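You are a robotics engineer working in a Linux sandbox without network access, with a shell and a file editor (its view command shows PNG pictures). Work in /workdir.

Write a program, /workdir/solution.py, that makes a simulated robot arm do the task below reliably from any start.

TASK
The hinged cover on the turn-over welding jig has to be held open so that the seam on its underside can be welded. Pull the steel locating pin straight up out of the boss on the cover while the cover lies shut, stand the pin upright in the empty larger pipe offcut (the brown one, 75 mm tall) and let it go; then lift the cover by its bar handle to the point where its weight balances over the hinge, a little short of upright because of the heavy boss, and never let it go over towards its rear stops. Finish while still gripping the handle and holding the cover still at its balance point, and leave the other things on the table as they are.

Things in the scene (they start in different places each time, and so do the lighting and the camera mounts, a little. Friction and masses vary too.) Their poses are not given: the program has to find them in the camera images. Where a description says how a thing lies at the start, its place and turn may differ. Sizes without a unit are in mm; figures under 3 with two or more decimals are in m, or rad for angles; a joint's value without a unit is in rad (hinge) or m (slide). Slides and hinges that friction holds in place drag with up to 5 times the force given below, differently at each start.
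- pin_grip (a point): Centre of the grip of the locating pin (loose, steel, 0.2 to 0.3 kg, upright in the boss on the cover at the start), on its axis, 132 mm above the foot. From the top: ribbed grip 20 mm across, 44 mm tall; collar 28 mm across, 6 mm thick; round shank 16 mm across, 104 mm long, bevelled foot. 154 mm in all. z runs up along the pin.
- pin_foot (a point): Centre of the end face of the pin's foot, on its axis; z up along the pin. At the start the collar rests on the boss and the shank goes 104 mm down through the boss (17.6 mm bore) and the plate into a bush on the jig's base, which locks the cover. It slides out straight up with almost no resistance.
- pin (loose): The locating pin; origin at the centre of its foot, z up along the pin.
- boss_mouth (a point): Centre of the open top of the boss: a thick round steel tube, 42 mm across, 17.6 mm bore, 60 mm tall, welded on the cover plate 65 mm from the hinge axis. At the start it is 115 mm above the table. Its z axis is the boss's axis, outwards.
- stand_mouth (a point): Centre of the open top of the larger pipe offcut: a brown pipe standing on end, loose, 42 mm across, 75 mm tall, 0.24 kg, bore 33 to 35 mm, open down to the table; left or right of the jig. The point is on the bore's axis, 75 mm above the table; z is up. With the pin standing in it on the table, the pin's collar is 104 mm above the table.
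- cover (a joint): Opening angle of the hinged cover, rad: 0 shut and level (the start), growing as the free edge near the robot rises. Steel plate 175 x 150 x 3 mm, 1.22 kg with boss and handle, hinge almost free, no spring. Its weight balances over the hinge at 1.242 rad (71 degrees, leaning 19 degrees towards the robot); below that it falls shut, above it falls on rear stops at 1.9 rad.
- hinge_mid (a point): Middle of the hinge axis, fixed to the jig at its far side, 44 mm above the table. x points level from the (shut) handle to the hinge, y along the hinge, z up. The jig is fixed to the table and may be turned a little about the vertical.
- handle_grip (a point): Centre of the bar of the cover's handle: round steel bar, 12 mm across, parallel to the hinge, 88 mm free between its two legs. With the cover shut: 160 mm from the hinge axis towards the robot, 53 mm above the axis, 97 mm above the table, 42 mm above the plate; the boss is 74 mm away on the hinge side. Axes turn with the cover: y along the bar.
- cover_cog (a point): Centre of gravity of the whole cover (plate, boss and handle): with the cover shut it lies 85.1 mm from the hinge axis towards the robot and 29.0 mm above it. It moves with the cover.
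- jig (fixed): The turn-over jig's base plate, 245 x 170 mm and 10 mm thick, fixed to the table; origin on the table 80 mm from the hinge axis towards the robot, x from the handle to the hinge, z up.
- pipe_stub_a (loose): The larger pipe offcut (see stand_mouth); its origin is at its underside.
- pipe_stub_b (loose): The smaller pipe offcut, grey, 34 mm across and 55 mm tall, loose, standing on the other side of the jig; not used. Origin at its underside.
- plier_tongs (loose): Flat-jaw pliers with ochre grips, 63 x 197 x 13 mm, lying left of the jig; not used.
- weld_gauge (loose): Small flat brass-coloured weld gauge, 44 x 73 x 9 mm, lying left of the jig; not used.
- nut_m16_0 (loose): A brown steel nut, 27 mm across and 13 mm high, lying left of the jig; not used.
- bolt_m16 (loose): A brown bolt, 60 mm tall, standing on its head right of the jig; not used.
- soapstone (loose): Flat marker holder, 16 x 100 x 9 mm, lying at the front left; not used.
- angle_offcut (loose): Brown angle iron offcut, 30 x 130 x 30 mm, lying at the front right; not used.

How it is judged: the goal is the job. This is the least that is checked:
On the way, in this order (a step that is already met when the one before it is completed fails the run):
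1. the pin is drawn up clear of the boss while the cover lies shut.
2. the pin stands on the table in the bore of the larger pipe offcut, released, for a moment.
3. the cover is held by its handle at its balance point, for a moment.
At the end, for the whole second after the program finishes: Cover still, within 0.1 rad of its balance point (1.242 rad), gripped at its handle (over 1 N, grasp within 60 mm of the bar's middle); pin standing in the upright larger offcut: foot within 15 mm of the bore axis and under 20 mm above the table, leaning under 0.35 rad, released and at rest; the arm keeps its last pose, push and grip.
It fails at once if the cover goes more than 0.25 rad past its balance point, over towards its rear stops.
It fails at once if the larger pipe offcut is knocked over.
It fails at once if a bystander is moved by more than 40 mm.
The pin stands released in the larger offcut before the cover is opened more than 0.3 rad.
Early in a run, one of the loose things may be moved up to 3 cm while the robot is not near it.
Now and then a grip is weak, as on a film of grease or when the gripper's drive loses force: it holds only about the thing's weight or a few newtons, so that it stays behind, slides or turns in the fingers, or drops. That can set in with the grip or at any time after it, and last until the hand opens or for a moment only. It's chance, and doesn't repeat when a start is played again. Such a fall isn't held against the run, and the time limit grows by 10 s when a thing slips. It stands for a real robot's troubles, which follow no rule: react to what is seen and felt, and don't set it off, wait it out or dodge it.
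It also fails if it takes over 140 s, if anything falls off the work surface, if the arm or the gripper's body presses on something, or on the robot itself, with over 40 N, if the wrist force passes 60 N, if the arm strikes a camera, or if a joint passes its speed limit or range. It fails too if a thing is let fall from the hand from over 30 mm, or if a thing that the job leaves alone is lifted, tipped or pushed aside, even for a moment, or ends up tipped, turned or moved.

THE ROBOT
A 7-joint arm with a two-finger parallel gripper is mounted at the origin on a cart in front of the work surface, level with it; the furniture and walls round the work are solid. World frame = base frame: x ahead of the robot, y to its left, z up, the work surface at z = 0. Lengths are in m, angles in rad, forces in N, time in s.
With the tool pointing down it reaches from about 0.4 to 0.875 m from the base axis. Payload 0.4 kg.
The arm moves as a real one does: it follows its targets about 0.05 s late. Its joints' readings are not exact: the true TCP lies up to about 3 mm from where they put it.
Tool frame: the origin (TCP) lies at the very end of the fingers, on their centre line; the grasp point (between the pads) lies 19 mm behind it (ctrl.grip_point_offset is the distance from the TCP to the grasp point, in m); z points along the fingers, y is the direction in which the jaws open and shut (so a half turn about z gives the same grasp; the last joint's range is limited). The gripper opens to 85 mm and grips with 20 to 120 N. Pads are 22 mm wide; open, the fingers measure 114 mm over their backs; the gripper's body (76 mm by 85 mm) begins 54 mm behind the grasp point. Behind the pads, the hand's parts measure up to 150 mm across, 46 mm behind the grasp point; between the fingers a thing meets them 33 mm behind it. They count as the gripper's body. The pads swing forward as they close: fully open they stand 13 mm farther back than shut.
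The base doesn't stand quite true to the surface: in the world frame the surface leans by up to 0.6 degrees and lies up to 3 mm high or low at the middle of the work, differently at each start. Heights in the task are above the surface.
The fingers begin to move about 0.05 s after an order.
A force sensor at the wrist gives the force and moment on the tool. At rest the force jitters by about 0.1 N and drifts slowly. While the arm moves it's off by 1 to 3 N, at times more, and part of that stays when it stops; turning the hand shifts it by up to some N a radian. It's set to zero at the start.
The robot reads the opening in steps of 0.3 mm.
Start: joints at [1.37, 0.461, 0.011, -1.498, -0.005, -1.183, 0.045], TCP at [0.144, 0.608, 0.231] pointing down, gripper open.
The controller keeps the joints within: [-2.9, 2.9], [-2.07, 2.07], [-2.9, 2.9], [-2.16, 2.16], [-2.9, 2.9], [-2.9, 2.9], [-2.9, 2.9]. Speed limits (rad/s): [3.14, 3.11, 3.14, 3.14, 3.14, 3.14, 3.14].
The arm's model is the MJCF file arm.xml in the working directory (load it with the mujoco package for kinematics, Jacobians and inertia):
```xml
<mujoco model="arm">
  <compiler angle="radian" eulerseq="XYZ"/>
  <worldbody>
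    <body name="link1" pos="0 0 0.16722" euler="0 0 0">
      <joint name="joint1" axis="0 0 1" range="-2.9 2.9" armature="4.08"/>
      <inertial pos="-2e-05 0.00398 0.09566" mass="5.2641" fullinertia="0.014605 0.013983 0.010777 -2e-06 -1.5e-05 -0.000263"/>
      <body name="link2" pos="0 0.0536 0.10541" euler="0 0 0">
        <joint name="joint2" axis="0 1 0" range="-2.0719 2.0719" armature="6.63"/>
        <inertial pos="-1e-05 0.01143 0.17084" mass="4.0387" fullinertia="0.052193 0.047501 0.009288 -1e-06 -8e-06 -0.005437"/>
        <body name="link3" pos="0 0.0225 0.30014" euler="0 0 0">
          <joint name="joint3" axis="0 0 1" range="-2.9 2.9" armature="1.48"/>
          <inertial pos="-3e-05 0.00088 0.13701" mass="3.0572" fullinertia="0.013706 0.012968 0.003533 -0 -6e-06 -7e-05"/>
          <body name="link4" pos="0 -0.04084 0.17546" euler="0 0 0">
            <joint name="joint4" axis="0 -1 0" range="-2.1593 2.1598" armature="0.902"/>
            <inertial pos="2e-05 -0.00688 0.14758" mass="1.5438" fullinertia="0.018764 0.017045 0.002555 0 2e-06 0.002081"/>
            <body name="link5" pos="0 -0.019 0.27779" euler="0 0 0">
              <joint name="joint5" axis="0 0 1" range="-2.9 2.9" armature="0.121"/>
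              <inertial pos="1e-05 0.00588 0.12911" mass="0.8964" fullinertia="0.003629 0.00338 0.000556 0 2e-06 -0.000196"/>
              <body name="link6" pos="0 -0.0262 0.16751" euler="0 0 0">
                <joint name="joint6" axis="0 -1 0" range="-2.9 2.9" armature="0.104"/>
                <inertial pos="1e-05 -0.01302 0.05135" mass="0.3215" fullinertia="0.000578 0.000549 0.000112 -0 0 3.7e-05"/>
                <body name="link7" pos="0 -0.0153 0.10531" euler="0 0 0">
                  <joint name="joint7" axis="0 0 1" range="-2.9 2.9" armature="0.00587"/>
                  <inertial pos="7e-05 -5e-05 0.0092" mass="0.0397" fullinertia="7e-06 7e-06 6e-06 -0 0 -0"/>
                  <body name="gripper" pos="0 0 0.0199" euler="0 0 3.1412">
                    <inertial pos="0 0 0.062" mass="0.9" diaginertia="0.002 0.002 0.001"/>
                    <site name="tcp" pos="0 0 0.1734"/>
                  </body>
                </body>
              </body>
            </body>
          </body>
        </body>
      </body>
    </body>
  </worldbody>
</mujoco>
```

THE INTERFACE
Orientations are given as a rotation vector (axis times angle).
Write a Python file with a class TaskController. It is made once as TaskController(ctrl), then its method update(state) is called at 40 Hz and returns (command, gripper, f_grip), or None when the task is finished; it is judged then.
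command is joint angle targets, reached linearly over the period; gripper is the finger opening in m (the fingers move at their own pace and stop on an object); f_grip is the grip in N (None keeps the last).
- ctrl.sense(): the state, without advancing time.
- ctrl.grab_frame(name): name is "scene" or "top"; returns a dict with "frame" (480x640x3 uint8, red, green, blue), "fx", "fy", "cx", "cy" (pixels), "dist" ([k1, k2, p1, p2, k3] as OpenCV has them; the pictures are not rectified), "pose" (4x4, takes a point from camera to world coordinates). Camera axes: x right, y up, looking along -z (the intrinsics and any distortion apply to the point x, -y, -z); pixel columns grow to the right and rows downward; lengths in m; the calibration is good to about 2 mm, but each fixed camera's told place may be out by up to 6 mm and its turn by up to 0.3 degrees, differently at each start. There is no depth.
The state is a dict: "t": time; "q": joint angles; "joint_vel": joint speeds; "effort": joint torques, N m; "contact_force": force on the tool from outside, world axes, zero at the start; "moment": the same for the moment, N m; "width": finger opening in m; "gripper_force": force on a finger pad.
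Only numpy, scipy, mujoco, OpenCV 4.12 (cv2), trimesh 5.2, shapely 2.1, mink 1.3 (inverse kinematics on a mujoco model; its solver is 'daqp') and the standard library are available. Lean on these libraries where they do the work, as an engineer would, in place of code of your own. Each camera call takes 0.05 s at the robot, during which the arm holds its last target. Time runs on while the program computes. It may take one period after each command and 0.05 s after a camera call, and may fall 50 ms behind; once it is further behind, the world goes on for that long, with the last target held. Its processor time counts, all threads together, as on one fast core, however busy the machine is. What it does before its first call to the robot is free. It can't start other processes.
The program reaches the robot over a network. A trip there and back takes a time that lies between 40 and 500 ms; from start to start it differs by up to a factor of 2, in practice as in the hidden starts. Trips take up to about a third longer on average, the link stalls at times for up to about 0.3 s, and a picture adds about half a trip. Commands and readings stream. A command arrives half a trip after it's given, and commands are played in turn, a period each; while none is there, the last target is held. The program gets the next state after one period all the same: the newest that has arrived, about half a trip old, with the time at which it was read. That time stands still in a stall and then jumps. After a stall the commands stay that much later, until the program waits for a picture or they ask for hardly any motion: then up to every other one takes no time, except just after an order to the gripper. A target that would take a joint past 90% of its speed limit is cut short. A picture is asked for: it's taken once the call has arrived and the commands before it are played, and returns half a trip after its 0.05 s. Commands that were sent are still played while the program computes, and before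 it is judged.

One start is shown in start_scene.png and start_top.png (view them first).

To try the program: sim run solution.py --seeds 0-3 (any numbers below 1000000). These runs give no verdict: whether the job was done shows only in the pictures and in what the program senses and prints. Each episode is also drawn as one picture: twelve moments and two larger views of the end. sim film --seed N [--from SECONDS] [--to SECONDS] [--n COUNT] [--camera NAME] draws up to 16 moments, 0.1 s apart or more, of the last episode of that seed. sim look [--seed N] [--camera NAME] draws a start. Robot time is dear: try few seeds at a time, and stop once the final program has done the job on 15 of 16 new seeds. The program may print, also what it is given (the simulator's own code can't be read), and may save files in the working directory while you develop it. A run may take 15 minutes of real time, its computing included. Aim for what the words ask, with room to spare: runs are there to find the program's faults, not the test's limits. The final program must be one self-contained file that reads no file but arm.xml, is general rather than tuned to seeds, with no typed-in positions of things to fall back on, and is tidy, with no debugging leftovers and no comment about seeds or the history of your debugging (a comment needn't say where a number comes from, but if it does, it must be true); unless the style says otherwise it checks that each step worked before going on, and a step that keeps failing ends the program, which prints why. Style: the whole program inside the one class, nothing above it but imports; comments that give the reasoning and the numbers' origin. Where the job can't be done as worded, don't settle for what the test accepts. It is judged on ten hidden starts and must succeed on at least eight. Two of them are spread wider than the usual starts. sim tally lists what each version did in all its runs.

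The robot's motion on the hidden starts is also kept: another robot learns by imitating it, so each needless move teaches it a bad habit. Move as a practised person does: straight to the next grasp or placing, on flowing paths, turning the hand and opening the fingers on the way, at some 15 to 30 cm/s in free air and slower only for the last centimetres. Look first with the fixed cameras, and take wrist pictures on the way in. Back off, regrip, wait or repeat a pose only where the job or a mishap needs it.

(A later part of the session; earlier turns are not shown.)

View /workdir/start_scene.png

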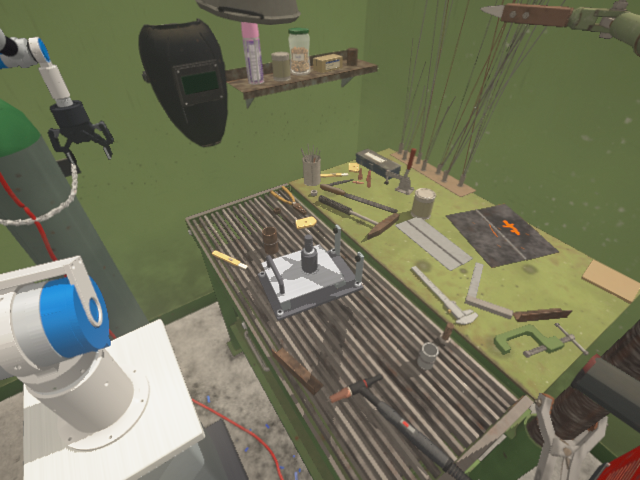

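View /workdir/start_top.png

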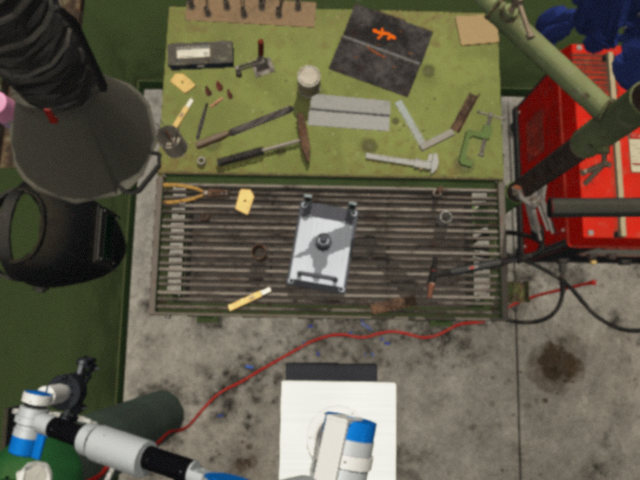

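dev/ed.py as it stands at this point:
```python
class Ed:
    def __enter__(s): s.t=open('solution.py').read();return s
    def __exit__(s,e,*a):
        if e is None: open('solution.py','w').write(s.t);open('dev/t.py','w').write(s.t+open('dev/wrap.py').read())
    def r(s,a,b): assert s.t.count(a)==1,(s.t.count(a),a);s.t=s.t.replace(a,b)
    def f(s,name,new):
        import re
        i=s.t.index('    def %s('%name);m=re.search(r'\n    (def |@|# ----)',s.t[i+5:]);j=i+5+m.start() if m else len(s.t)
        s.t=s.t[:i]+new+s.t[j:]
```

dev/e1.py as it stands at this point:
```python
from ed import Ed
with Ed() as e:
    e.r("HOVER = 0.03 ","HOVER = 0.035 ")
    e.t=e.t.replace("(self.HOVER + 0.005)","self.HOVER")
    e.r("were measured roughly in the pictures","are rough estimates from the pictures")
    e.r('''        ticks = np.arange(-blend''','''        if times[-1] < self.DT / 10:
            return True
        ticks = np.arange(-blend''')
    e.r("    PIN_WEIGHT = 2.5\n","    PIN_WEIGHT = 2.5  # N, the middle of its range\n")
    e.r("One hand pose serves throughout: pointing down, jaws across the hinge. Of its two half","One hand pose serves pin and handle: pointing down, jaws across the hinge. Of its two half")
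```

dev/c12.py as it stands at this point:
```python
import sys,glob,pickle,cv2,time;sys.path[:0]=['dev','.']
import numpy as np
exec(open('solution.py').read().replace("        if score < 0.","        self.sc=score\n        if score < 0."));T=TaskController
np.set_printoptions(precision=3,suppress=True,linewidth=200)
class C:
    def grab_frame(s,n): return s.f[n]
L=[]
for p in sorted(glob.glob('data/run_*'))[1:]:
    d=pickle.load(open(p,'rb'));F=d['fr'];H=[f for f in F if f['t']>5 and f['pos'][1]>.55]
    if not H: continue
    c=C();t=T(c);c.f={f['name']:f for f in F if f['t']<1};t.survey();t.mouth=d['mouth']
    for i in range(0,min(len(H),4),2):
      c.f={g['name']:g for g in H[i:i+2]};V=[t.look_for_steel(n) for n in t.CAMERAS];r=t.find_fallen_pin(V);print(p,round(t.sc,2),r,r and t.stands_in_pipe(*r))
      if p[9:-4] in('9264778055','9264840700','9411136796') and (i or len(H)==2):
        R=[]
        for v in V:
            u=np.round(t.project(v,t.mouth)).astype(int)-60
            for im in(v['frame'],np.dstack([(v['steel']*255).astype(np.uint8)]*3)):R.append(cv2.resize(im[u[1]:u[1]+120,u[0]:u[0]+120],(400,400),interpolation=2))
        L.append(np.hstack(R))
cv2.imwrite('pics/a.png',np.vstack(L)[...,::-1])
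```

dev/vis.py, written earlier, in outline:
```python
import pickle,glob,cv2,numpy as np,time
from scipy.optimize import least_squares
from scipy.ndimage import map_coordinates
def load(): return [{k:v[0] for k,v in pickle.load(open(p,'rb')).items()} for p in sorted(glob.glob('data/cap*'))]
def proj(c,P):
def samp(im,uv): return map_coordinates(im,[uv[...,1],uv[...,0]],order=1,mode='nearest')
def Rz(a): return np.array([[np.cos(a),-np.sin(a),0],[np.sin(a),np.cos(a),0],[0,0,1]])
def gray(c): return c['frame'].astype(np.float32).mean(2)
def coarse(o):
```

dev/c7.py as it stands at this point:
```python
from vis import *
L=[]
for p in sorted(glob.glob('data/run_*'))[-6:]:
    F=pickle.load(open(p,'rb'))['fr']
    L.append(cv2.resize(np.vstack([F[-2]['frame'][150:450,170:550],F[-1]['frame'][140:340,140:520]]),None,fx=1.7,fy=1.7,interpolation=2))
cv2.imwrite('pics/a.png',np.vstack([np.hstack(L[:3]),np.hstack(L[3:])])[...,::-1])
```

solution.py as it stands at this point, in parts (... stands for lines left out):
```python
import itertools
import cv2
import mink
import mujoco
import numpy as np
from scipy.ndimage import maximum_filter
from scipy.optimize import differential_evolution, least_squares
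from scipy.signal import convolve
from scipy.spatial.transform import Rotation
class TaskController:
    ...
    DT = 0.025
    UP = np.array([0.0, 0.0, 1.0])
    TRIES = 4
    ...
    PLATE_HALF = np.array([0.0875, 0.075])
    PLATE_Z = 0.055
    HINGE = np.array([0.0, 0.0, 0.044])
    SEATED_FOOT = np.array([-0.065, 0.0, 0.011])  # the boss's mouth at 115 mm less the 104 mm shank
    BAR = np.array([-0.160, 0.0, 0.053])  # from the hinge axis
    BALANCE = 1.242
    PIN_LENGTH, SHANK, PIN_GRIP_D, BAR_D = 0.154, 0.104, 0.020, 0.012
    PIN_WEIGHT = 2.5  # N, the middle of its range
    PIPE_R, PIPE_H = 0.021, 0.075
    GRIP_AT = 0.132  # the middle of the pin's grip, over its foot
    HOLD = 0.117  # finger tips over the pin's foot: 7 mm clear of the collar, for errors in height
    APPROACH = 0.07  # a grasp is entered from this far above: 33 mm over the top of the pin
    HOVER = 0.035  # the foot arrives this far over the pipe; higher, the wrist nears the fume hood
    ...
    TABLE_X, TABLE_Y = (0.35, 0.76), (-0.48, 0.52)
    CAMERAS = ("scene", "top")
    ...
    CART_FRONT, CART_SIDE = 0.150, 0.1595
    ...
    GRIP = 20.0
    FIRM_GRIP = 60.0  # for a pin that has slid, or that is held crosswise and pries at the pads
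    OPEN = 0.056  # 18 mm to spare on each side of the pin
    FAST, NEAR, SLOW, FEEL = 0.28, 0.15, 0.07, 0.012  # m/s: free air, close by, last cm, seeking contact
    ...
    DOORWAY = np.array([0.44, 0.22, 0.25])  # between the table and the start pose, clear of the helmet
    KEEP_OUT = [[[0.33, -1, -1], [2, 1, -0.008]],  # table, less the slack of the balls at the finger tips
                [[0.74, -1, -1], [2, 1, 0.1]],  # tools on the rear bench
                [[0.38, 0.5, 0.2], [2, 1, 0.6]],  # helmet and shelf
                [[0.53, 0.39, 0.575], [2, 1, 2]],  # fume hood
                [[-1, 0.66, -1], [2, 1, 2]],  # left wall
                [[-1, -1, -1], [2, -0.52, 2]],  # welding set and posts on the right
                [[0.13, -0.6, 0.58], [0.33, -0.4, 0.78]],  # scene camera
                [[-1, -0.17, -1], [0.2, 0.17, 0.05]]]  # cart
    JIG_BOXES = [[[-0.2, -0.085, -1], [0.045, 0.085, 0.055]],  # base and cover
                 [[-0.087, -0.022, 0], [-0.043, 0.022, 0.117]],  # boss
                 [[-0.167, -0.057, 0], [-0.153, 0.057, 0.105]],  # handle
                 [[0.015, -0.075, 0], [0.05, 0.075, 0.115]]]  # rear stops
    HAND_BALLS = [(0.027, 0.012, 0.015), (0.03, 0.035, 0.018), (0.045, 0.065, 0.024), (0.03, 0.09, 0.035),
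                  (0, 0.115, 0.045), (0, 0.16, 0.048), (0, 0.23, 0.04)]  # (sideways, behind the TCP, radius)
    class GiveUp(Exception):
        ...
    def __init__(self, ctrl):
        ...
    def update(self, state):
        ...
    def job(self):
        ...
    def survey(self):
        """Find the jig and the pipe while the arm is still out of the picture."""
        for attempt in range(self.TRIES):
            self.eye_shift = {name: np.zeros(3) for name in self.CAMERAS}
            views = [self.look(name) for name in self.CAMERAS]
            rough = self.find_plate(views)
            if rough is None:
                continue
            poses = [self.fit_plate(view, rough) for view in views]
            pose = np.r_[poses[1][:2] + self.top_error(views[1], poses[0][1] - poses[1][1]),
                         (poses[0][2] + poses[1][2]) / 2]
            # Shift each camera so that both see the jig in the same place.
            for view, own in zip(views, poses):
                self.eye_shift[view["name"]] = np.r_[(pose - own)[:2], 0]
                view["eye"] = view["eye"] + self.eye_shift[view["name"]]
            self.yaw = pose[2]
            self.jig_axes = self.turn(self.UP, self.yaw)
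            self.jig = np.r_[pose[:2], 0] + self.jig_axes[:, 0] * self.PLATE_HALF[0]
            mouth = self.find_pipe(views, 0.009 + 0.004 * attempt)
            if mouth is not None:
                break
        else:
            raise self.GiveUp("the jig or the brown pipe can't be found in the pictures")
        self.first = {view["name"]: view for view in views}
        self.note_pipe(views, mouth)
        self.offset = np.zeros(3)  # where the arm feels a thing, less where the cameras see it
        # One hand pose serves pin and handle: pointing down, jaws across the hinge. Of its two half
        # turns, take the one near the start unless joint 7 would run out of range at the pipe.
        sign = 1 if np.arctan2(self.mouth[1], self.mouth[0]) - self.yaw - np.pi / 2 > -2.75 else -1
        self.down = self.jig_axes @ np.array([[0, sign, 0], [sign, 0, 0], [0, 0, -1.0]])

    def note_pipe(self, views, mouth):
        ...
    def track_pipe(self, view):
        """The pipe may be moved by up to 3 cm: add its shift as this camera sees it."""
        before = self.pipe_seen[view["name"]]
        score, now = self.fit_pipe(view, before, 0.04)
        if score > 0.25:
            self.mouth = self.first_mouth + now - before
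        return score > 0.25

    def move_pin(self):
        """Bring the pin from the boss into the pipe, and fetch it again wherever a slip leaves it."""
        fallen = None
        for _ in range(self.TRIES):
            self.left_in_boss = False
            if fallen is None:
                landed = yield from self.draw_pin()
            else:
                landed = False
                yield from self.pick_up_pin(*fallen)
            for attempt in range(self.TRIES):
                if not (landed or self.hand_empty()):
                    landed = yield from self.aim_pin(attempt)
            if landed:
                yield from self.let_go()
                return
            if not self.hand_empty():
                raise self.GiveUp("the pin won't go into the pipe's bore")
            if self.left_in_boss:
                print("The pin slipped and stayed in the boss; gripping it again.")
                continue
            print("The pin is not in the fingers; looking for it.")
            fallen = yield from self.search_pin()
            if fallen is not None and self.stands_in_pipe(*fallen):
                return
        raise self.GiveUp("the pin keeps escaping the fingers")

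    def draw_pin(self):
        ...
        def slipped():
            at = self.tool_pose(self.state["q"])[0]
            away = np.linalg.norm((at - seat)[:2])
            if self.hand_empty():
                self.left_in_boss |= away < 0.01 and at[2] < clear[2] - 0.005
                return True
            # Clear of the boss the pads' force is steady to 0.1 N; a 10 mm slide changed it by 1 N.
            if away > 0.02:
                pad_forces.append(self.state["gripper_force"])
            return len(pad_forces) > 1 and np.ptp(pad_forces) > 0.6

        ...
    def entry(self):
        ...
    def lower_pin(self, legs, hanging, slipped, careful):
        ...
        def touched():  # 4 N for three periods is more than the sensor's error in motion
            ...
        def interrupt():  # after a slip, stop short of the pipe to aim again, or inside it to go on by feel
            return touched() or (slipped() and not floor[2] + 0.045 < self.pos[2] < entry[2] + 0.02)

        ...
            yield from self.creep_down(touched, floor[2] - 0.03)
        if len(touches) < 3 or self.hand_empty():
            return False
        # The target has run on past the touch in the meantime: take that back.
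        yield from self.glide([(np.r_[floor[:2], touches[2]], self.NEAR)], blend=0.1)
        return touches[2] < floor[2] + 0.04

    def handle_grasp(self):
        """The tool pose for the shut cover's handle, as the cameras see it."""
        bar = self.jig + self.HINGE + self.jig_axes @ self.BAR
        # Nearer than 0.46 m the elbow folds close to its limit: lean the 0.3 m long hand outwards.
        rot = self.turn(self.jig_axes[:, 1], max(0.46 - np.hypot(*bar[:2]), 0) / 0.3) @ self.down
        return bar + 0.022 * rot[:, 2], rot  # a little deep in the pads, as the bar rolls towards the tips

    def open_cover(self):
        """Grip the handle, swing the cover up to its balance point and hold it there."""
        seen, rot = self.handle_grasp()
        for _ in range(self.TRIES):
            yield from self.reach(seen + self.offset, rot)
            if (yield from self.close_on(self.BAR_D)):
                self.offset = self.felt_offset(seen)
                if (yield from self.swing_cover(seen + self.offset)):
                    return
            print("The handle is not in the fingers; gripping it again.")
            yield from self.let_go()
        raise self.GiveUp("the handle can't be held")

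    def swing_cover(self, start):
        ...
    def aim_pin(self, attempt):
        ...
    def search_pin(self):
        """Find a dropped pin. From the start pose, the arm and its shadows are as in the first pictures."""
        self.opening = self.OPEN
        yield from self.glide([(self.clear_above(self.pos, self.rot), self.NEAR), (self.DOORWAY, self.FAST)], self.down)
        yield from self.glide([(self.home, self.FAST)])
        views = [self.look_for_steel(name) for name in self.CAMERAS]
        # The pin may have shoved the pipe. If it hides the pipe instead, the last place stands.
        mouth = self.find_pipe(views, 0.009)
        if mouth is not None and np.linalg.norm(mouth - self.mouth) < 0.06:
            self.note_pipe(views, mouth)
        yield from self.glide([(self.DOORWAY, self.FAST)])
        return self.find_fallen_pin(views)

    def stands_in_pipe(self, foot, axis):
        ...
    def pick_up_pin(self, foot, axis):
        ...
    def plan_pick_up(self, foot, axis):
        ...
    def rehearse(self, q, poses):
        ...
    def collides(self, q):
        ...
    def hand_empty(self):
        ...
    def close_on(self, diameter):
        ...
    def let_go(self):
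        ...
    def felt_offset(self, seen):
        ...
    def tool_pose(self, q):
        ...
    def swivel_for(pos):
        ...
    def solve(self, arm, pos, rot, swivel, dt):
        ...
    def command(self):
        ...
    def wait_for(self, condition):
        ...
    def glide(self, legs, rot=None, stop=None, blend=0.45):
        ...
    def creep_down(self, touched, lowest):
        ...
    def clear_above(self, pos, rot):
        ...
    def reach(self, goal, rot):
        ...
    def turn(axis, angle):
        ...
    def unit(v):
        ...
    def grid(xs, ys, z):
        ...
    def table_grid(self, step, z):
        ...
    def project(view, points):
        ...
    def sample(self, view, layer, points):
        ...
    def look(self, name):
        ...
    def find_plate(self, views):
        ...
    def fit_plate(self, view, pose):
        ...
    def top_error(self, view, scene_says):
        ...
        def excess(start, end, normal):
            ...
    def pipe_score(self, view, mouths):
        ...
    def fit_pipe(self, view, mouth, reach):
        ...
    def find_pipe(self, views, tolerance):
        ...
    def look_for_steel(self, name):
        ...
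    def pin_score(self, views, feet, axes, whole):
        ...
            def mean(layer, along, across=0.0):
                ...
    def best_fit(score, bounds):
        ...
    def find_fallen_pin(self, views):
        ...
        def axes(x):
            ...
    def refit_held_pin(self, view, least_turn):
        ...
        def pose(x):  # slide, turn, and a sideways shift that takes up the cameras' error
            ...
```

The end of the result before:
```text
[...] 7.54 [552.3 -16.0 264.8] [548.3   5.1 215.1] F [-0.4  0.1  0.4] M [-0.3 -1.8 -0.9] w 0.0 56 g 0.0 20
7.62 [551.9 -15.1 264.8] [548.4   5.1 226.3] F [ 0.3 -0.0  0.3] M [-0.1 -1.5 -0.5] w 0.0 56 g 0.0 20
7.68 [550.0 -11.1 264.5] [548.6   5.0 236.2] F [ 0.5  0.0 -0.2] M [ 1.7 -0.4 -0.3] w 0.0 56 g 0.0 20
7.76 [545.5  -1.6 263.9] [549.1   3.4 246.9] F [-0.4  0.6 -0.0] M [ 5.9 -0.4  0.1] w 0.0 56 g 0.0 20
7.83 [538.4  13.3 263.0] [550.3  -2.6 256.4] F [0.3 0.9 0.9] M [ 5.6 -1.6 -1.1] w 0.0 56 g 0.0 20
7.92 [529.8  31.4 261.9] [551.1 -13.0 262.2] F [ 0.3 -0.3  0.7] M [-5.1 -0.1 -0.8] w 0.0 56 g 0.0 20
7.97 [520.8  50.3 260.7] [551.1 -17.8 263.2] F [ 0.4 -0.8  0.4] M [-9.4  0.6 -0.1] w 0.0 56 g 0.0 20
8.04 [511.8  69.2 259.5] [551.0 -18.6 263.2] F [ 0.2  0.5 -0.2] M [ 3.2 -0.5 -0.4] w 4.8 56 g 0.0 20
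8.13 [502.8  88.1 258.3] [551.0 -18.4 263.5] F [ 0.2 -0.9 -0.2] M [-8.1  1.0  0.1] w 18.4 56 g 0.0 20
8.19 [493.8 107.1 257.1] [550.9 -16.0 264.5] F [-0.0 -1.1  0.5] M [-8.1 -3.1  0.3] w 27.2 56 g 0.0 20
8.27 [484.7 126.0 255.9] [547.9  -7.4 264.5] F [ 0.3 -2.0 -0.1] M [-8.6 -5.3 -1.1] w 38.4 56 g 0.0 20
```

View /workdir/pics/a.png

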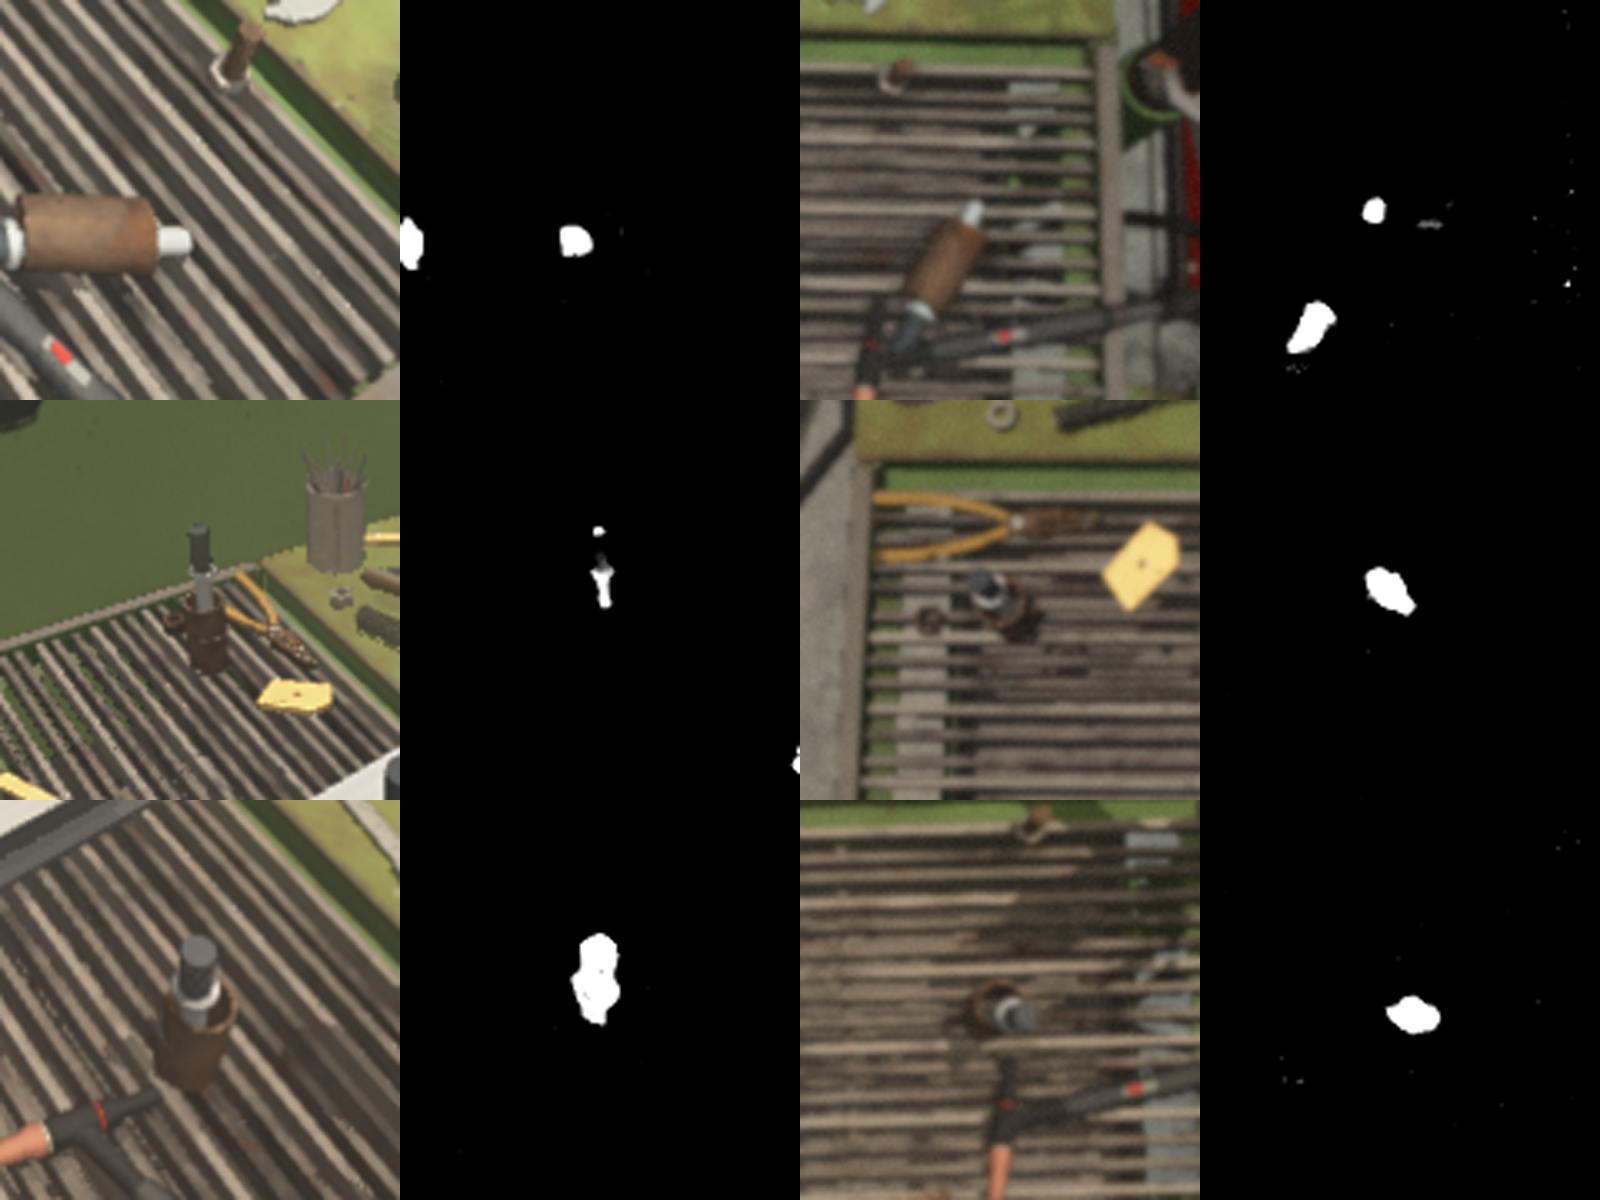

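```bash
cd /workdir; cat > dev/e1.py <<'E'
from ed import Ed
with Ed() as e:
    e.r("return touched() or (slipped() and not floor[2] + 0.045 < self.pos[2] < entry[2] + 0.02)","return (slipped() and not floor[2] + 0.045 < self.pos[2] < entry[2] + 0.02) or touched()")
    e.r('''            return len(pad_forces) > 1 and np.ptp(pad_forces) > 0.6
''','''            sliding = len(pad_forces) > 1 and np.ptp(pad_forces) > 0.6
            if sliding or self.state["gripper_force"] < 0.7 * self.GRIP:
                self.grip = self.FIRM_GRIP
            return sliding
''')
    e.r('''        for _ in range(self.TRIES):
            yield from self.reach(seen + self.offset, rot)
''','''        for attempt in range(self.TRIES):
            yield from self.reach(seen + self.offset, rot)
            self.opening = 0.0
            yield self.command()
            if attempt == 0:
                self.check_pin_stands()  # while the fingers close
''')
    e.r('''    def handle_grasp(''','''    def check_pin_stands(self):
        """The pin was felt to land in the bore; make sure it hasn't toppled with the pipe since."""
        view = self.look_for_steel("top")
        span = np.linspace(-0.01, 0.01, 9)
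        collar = self.mouth + self.grid(span, span, self.SHANK - self.PIPE_H)
        if not (self.sample(view, "steel", collar).mean() > 0.2
                or self.track_pipe(view) or self.track_pipe(self.look("scene"))):
            raise self.GiveUp("the pipe with the pin in it no longer stands")

    def handle_grasp(''')
    e.r("        # The pin may have shoved the pipe. If it hides the pipe instead, the last place stands.\n","        # The pin may have shoved the pipe, or may hide it from one camera.\n")
    e.r('''            self.note_pipe(views, mouth)
        yield from''','''            self.note_pipe(views, mouth)
        elif not any(self.track_pipe(view) for view in views):
            raise self.GiveUp("the falling pin knocked the pipe over")
        yield from''')
E
python dev/e1.py; sed -i 's/r=t.find_fallen_pin(V);print(p,.*/print(p,[round(float(t.fit_pipe(v,t.mouth,.04)[0]),2) for v in V])/' dev/c12.py; python dev/c12.py; sim run dev/t.py --seeds 44-47 | grep -v -e printed -e drawn
```

```text
data/run_6970971048.pkl [0.67, 0.55]
data/run_7530089415.pkl [0.26, 0.36]
data/run_7530089429.pkl [0.37, 0.32]
data/run_7530092965.pkl [0.82, 0.62]
data/run_7575498848.pkl [0.85, 0.6]
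data/run_7580533699.pkl [0.53, 0.7]
data/run_7792784379.pkl [0.83, 0.6]
data/run_7792889687.pkl [0.85, 0.62]
data/run_7792974399.pkl [0.68, 0.56]
data/run_7793043947.pkl [0.58, 0.65]
data/run_8807534776.pkl [0.84, 0.64]
data/run_8807535079.pkl [0.67, 0.58]
data/run_8807539235.pkl [0.55, 0.31]
data/run_8807539951.pkl [0.58, 0.63]
data/run_9264778055.pkl [0.21, 0.37]
data/run_9264778055.pkl [0.2, 0.36]
data/run_9264840700.pkl [0.45, 0.34]
data/run_9411136796.pkl [0.8, 0.55]
data/run_9411136796.pkl [0.52, 0.35]
seed 44: ran (21.27 s, 0.07 s of it while the program computed)
  peaks (forces smoothed over 0.04 s; joint_speed as a share of its limit): {'wrist_N': 22.87, 'joint_speed': 0.25}
    id 9584342372
    jig [628.   -9.3   0. ] 0.237 cam [-8.6 -1.7  0. ] mouth [ 553.7 -229.    75. ] bias [ 0.5 -0.5  0. ]
    5.4 track True [-9. 23.  0.] 0.37
    6.5 felt [0.2 0.  0. ] F [-0.1  0.3  3. ] w 19.3 g 23
    12.2 letgo dz 1.4 [-2.6  0.6 12.1]
    16.1 felt [-0. -0. -0.] F [-3.3  0.3  9.1] w 11.2 g 25
    Done: the pin stands in the pipe and the cover is held at its balance point.
    Fmax/s [0, 0, 3, 1, 4, 1, 3, 7, 4, 3, 2, 2, 23, 1, 2, 0, 11, 17, 15, 8]
    end angle 1.231 [-3.6  7.1  1.3] w 11.2 g 23.5
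seed 45: ran (22.66 s, 0.06 s of it while the program computed)
  peaks (forces smoothed over 0.04 s; joint_speed as a share of its limit): {'wrist_N': 21.4, 'joint_speed': 0.23}
    id 9584448915
    jig [651.6  15.6   0. ] 0.157 cam [-8.8  4.8  0. ] mouth [557.6 385.9  76.4] bias [1. 1. 0.]
    5.3 track True [-19.  -17.5   0. ] 0.50
    6.3 felt [-0.3 -0.  -0. ] F [-1.8 -0.4  4.4] w 19.3 g 23
    13.2 letgo dz -1.4 [-3.6 -1.3 17.7]
    17.7 felt [-1.1 -0.2 -0. ] F [-3.4 -0.5  8.9] w 11.2 g 25
    Done: the pin stands in the pipe and the cover is held at its balance point.
    Fmax/s [0, 0, 2, 2, 1, 2, 4, 7, 3, 3, 2, 2, 6, 18, 1, 1, 1, 14, 14, 21, 12]
    end angle 1.253 [-1.  -4.9  5.1] w 11.2 g 21.3
seed 46: ran (21.02 s, 0.06 s of it while the program computed)
  peaks (forces smoothed over 0.04 s; joint_speed as a share of its limit): {'wrist_N': 24.68, 'joint_speed': 0.22}
    id 9584514495
    jig [664.8 -46.3   0. ] 0.057 cam [-4.2  4.3  0. ] mouth [ 588.7 -364.2   76.6] bias [1.  0.5 0. ]
    5.1 track True [-10.5  17.5   0. ] 0.64
    5.9 felt [0.3 0.  0. ] F [ 0.3 -0.1  3.5] w 19.3 g 23
    12.1 letgo dz 0.4 [-1.5  0.6  7.3]
    16.1 felt [1.5 0.1 0. ] F [1.3 1.9 3.5] w 11.2 g 27
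    Done: the pin stands in the pipe and the cover is held at its balance point.
    Fmax/s [0, 1, 1, 1, 2, 5, 8, 9, 2, 2, 2, 7, 15, 2, 3, 0, 13, 17, 25, 17]
    end angle 1.227 [-3.1 14.4  8.6] w 11.2 g 27.2
seed 47: ran (21.47 s, 0.05 s of it while the program computed)
  peaks (forces smoothed over 0.04 s; joint_speed as a share of its limit): {'wrist_N': 18.18, 'joint_speed': 0.24}
    id 9584597866
    jig [658.  15.   0.] -0.197 cam [-4.8 -5.2  0. ] mouth [624.1 185.6  75.8] bias [0.  0.5 0. ]
    5.2 track True [16.  11.5  0. ] 0.54
    6.2 felt [ 0.1 -0.   0. ] F [0.1 0.  3. ] w 19.3 g 23
    12.4 letgo dz -1.5 [-3.   0.1 15.4]
    16.4 felt [-0.3  0.1 -0. ] F [-3.3  1.3  9.6] w 11.2 g 25
    Done: the pin stands in the pipe and the cover is held at its balance point.
    Fmax/s [0, 0, 3, 1, 1, 0, 3, 8, 4, 3, 2, 2, 16, 13, 5, 2, 11, 17, 19, 8]
    end angle 1.256 [-1.9 -2.5  5. ] w 11.2 g 21.9
4 run
```

```bash
cd /workdir; cat > dev/e1.py <<'E'
from ed import Ed
with Ed() as e:
    e.r('''        if score > 0.25:
            self.mouth = self.first_mouth + now - before
        return score > 0.25
''','''        found = score > {"scene": 0.24, "top": 0.42}[view["name"]]  # more than a pipe on its side scores
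        if found:
            self.mouth = self.first_mouth + now - before
        return found
''')
E
python dev/e1.py; sim run solution.py --seeds 1000-1015 | tee dev/final.log | grep -v -e printed -e drawn
cat > dev/ends.py <<'E'
import re,cv2,numpy as np
L=[]
for s,p in re.findall(r'seed (\d+) drawn, picture: (\S+)',open('dev/final.log').read()):
    im=cv2.resize(cv2.imread(p)[800:1080,780:1120],None,fx=1.45,fy=1.45,interpolation=2);cv2.putText(im,s,(5,20),0,.7,(0,255,255),2);L.append(cv2.convertScaleAbs(im,alpha=1.4))
while len(L)%4:L.append(L[0]*0)
cv2.imwrite('pics/a.png',np.vstack([np.hstack(L[i:i+4]) for i in range(0,len(L),4)]))
E
python dev/ends.py; grep -c drawn dev/final.log
```

View /workdir/pics/a.png

```text
seed 1000: ran (21.54 s, 0.07 s of it while the program computed)
  peaks (forces smoothed over 0.04 s; joint_speed as a share of its limit): {'wrist_N': 22.9, 'joint_speed': 0.2}
    Done: the pin stands in the pipe and the cover is held at its balance point.
seed 1001: ran (20.43 s, 0.06 s of it while the program computed)
  peaks (forces smoothed over 0.04 s; joint_speed as a share of its limit): {'wrist_N': 19.33, 'joint_speed': 0.24}
    Done: the pin stands in the pipe and the cover is held at its balance point.
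seed 1002: ran (21.67 s, 0.06 s of it while the program computed)
  peaks (forces smoothed over 0.04 s; joint_speed as a share of its limit): {'wrist_N': 20.89, 'joint_speed': 0.21}
    Done: the pin stands in the pipe and the cover is held at its balance point.
seed 1003: ran (22.43 s, 0.05 s of it while the program computed)
  peaks (forces smoothed over 0.04 s; joint_speed as a share of its limit): {'wrist_N': 19.42, 'joint_speed': 0.23}
    Done: the pin stands in the pipe and the cover is held at its balance point.
seed 1004: ran (27.01 s, 0.07 s of it while the program computed)
  peaks (forces smoothed over 0.04 s; joint_speed as a share of its limit): {'wrist_N': 21.59, 'joint_speed': 0.23}
    The pin slipped and stayed in the boss; gripping it again.
    Done: the pin stands in the pipe and the cover is held at its balance point.
seed 1005: ran (21.59 s, 0.07 s of it while the program computed)
  peaks (forces smoothed over 0.04 s; joint_speed as a share of its limit): {'wrist_N': 14.55, 'joint_speed': 0.22}
    Done: the pin stands in the pipe and the cover is held at its balance point.
seed 1006: ran (21.02 s, 0.06 s of it while the program computed)
  peaks (forces smoothed over 0.04 s; joint_speed as a share of its limit): {'wrist_N': 23.8, 'joint_speed': 0.2}
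    Done: the pin stands in the pipe and the cover is held at its balance point.
seed 1007: ran (20.39 s, 0.06 s of it while the program computed)
  peaks (forces smoothed over 0.04 s; joint_speed as a share of its limit): {'wrist_N': 18.65, 'joint_speed': 0.19}
    Done: the pin stands in the pipe and the cover is held at its balance point.
seed 1008: ran (20.33 s, 0.06 s of it while the program computed)
  peaks (forces smoothed over 0.04 s; joint_speed as a share of its limit): {'wrist_N': 28.11, 'joint_speed': 0.24}
    Done: the pin stands in the pipe and the cover is held at its balance point.
seed 1009: ran (22.35 s, 0.07 s of it while the program computed)
  peaks (forces smoothed over 0.04 s; joint_speed as a share of its limit): {'wrist_N': 18.5, 'joint_speed': 0.2}
    Done: the pin stands in the pipe and the cover is held at its balance point.
seed 1010: ran (23.68 s, 0.06 s of it while the program computed)
  peaks (forces smoothed over 0.04 s; joint_speed as a share of its limit): {'wrist_N': 19.86, 'joint_speed': 0.25}
    Done: the pin stands in the pipe and the cover is held at its balance point.
seed 1011: ran (19.88 s, 0.07 s of it while the program computed)
  peaks (forces smoothed over 0.04 s; joint_speed as a share of its limit): {'wrist_N': 20.54, 'joint_speed': 0.2}
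    Done: the pin stands in the pipe and the cover is held at its balance point.
seed 1012: ran (19.93 s, 0.06 s of it while the program computed)
  peaks (forces smoothed over 0.04 s; joint_speed as a share of its limit): {'wrist_N': 16.74, 'joint_speed': 0.24}
    Done: the pin stands in the pipe and the cover is held at its balance point.
seed 1013: ran (21.88 s, 0.05 s of it while the program computed)
  peaks (forces smoothed over 0.04 s; joint_speed as a share of its limit): {'wrist_N': 21.81, 'joint_speed': 0.21}
    Done: the pin stands in the pipe and the cover is held at its balance point.
seed 1014: ran (20.34 s, 0.06 s of it while the program computed)
  peaks (forces smoothed over 0.04 s; joint_speed as a share of its limit): {'wrist_N': 24.65, 'joint_speed': 0.25}
    Done: the pin stands in the pipe and the cover is held at its balance point.
seed 1015: ran (22.74 s, 0.06 s of it while the program computed)
  peaks (forces smoothed over 0.04 s; joint_speed as a share of its limit): {'wrist_N': 23.98, 'joint_speed': 0.19}
    Done: the pin stands in the pipe and the cover is held at its balance point.
16 run
16
```

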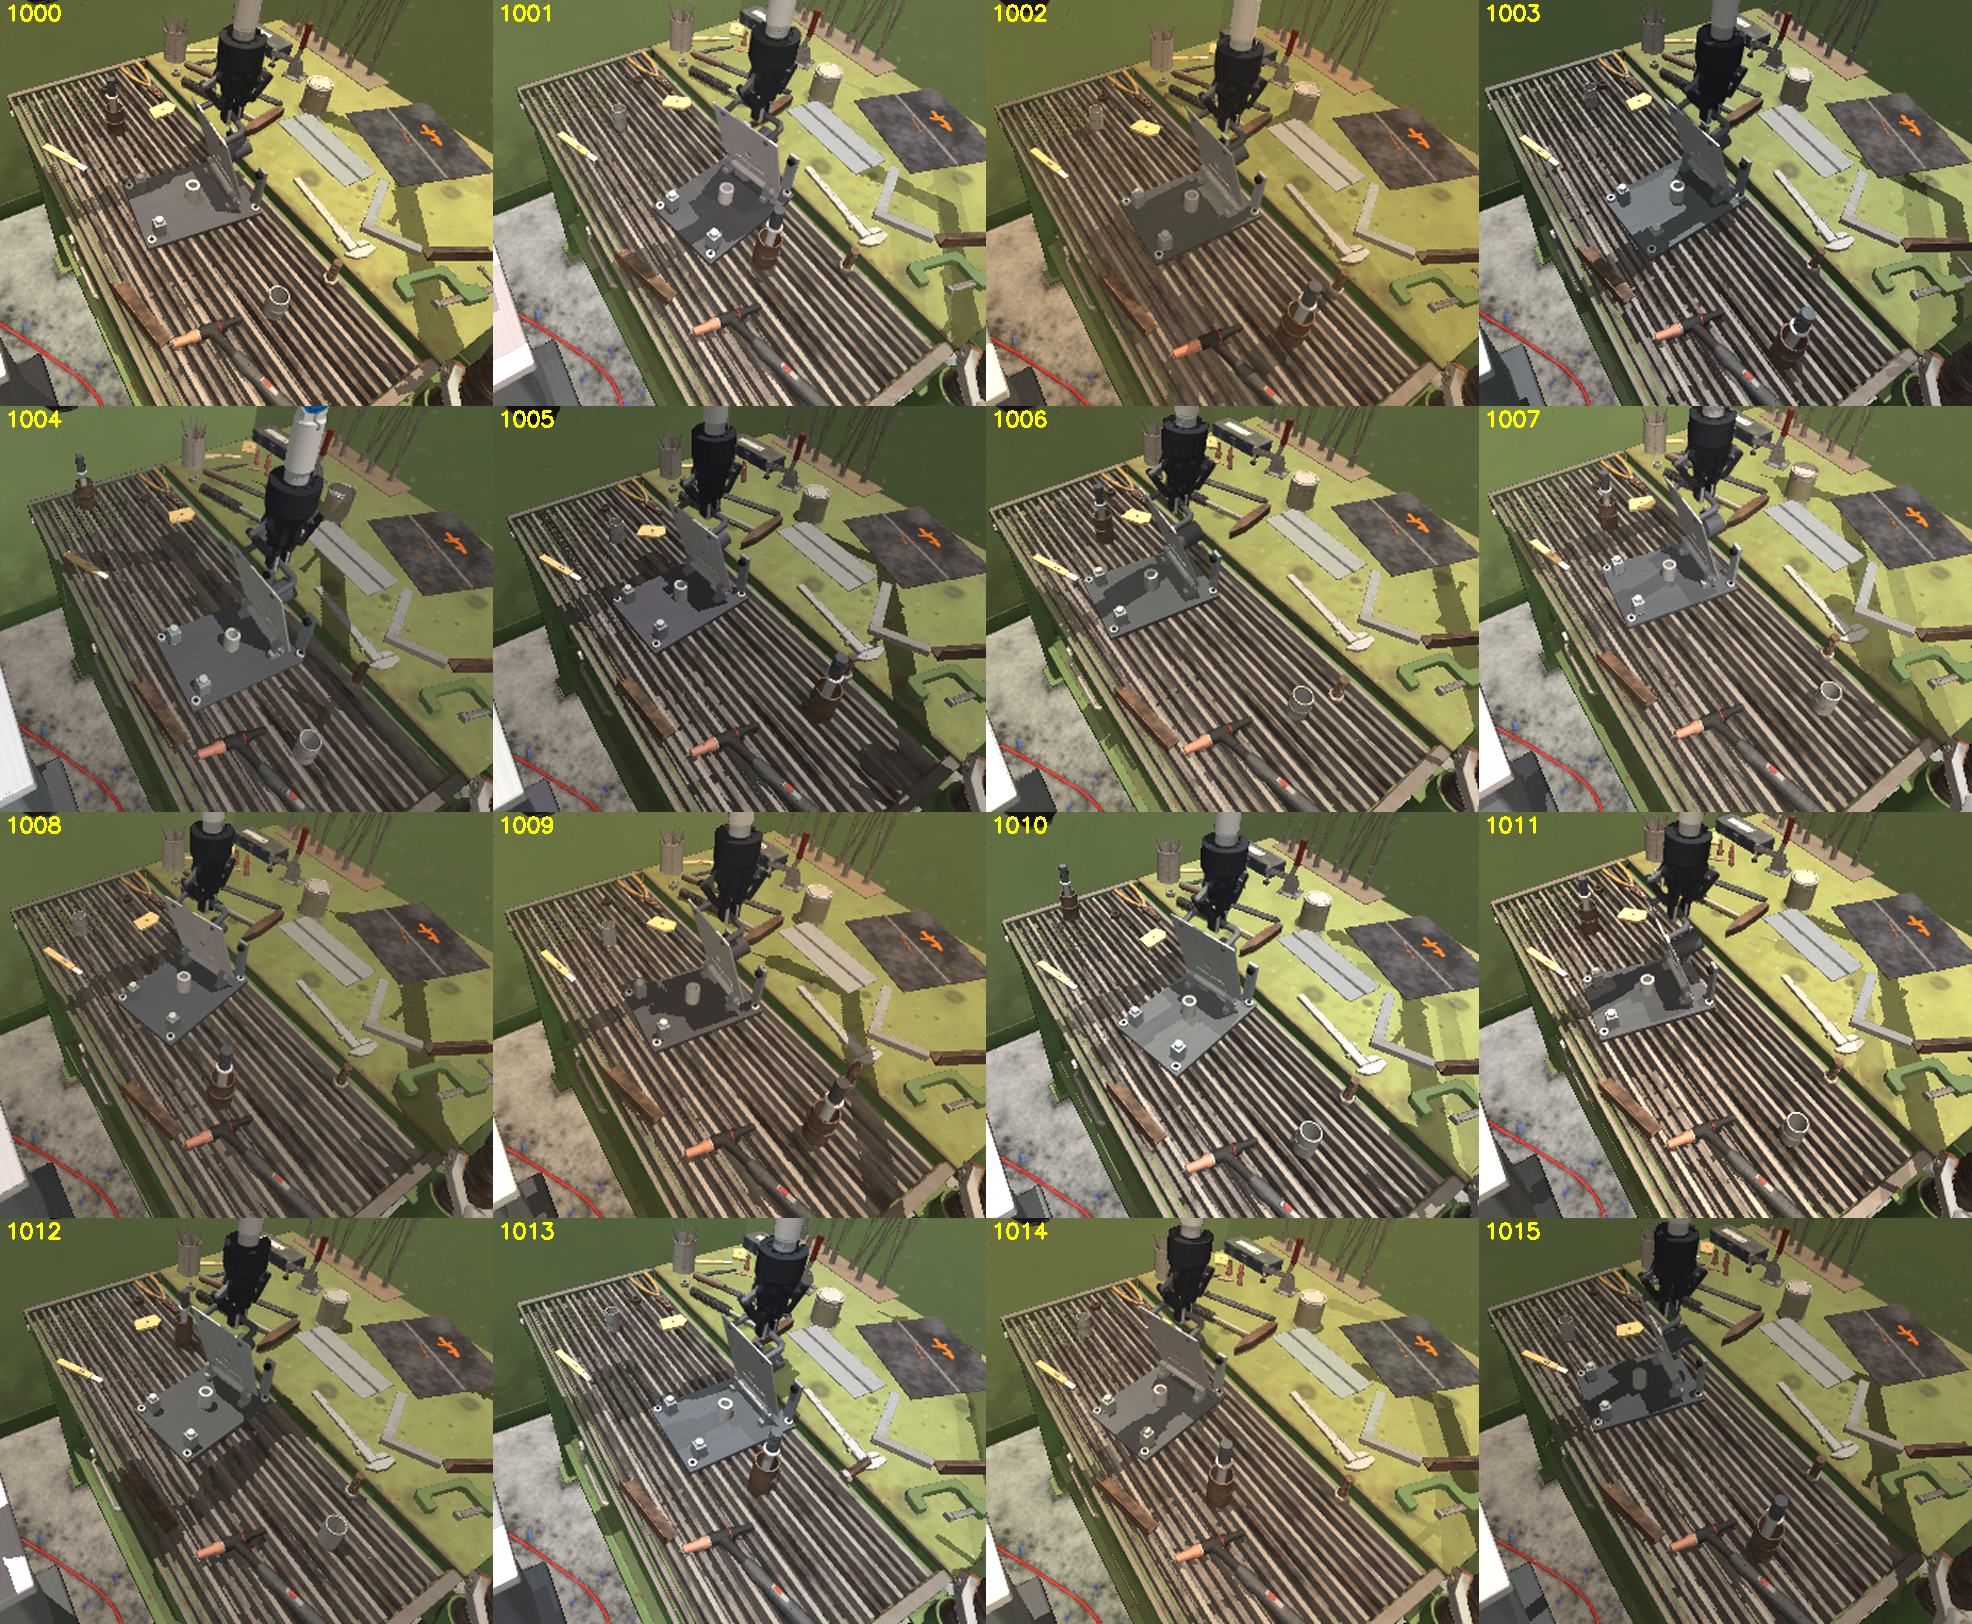

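```bash
cd /workdir; cat > dev/c13.py <<'E'
from vis import *
d=pickle.load(open('data/run_4931679445.pkl','rb'));f=d['fr'][-2];f['pose'][:3,3]=f['eye'];L=[]
for a in(1.142,1.242,1.342):
    R=np.array([[np.cos(a),0,np.sin(a)],[0,1,0],[-np.sin(a),0,np.cos(a)]])
    P=np.array([[0,.075,.0095],[0,-.075,.0095],[-.175,-.075,.0095],[-.175,.075,.0095]])@R.T@Rz(d['yaw']).T+d['jig']+[0,0,.044]
    c=np.round(proj(f,d['jig']+[-.02,0,.13])).astype(int)-55
    im=cv2.convertScaleAbs(cv2.resize(f['frame'][c[1]:c[1]+110,c[0]:c[0]+110],None,fx=5,fy=5,interpolation=2),alpha=1.6)
    cv2.polylines(im,[((proj(f,P)-c+.5)*5).astype(np.int32)],True,(255,0,0));L.append(im)
cv2.imwrite('pics/a.png',np.hstack(L)[...,::-1])
E
python dev/c13.py; sim tally; grep -n -i -E "seed|debug|todo|open\(|print" solution.py; awk 'length>120' solution.py; wc -l solution.py
```

View /workdir/pics/a.png

```text
versions 1-2: 16 runs
version 3, dev/t.py: 1 runs, on seeds 7; peak wrist force 31 N, highest fall 0 mm, largest shift of a thing to be left alone 0 mm
version 4, dev/t.py: 4 runs, on seeds 7-10; peak wrist force 34 N, highest fall 0 mm, largest shift of a thing to be left alone 0 mm
version 5, dev/t.py: 12 runs, on seeds 16-27; peak wrist force 33 N, highest fall 2 mm, largest shift of a thing to be left alone 0 mm
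version 6, dev/td.py: 6 runs, on seeds 28-33; peak wrist force 12 N, highest fall 136 mm, largest shift of a thing to be left alone 27 mm
version 7, dev/td.py: 4 runs, on seeds 29-32; peak wrist force 18 N, highest fall 123 mm, largest shift of a thing to be left alone 27 mm
version 8, dev/td2.py: 2 runs, on seeds 34-35; peak wrist force 60 N, highest fall 51 mm, largest shift of a thing to be left alone 0 mm
version 9, dev/td.py: 4 runs, on seeds 29-32; peak wrist force 39 N, highest fall 194 mm, largest shift of a thing to be left alone 50 mm
version 10, dev/t.py: 4 runs, on seeds 40-43; peak wrist force 20 N, highest fall 0 mm, largest shift of a thing to be left alone 0 mm
version 11, dev/td3.py: 2 runs, on seeds 40-41; peak wrist force 21 N, highest fall 69 mm, largest shift of a thing to be left alone 0 mm
version 12, dev/td2.py: 1 runs, on seeds 34; peak wrist force 21 N, highest fall 54 mm, largest shift of a thing to be left alone 0 mm
version 13, dev/t.py: 4 runs, on seeds 44-47; peak wrist force 25 N, highest fall 0 mm, largest shift of a thing to be left alone 0 mm
version 14, solution.py as it stands: 16 runs, on seeds 1000-1015; peak wrist force 28 N, highest fall 0 mm, largest shift of a thing to be left alone 0 mm
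95:            print(f"Stopped: {reason}")
107:        print("Done: the pin stands in the pipe and the cover is held at its balance point.")
173:                print("The pin slipped and stayed in the boss; gripping it again.")
175:            print("The pin is not in the fingers; looking for it.")
287:            print("The handle is not in the fingers; gripping it again.")
313:            print("The grip on the handle is weak; renewing it.")
739:                                     recombination=0.9, tol=0.002, seed=0, polish=False, vectorized=True,
774 solution.py
```

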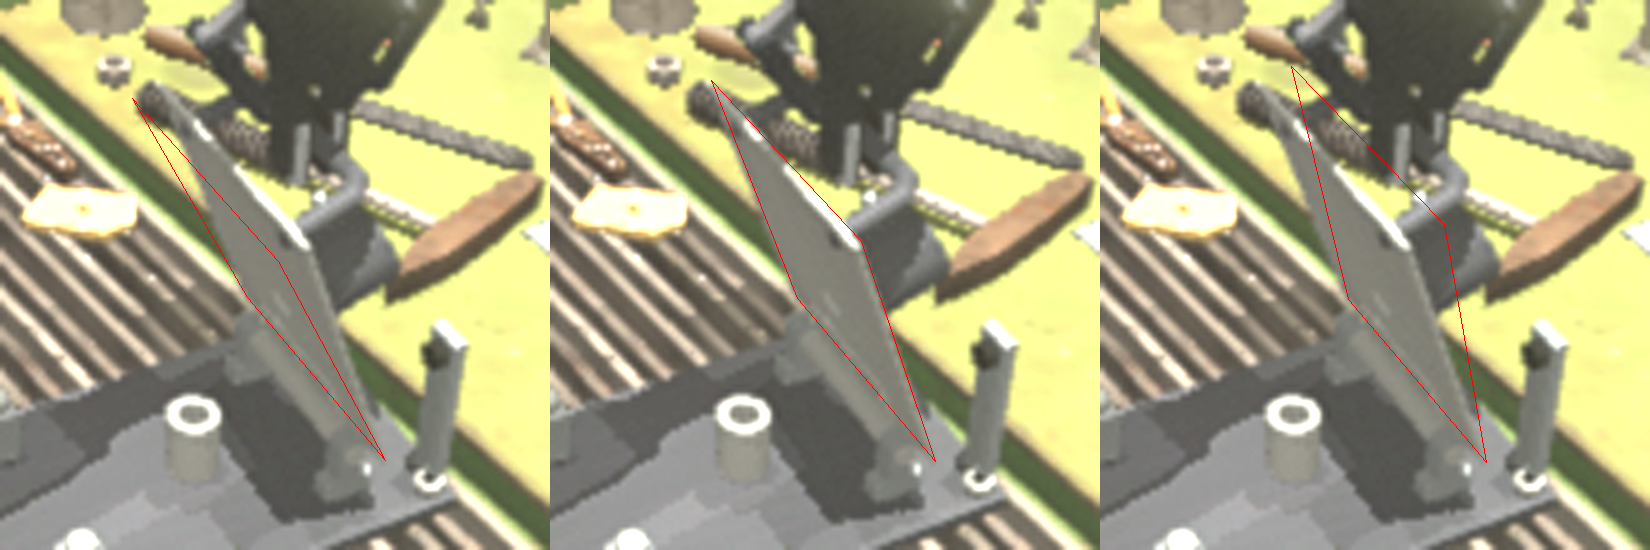

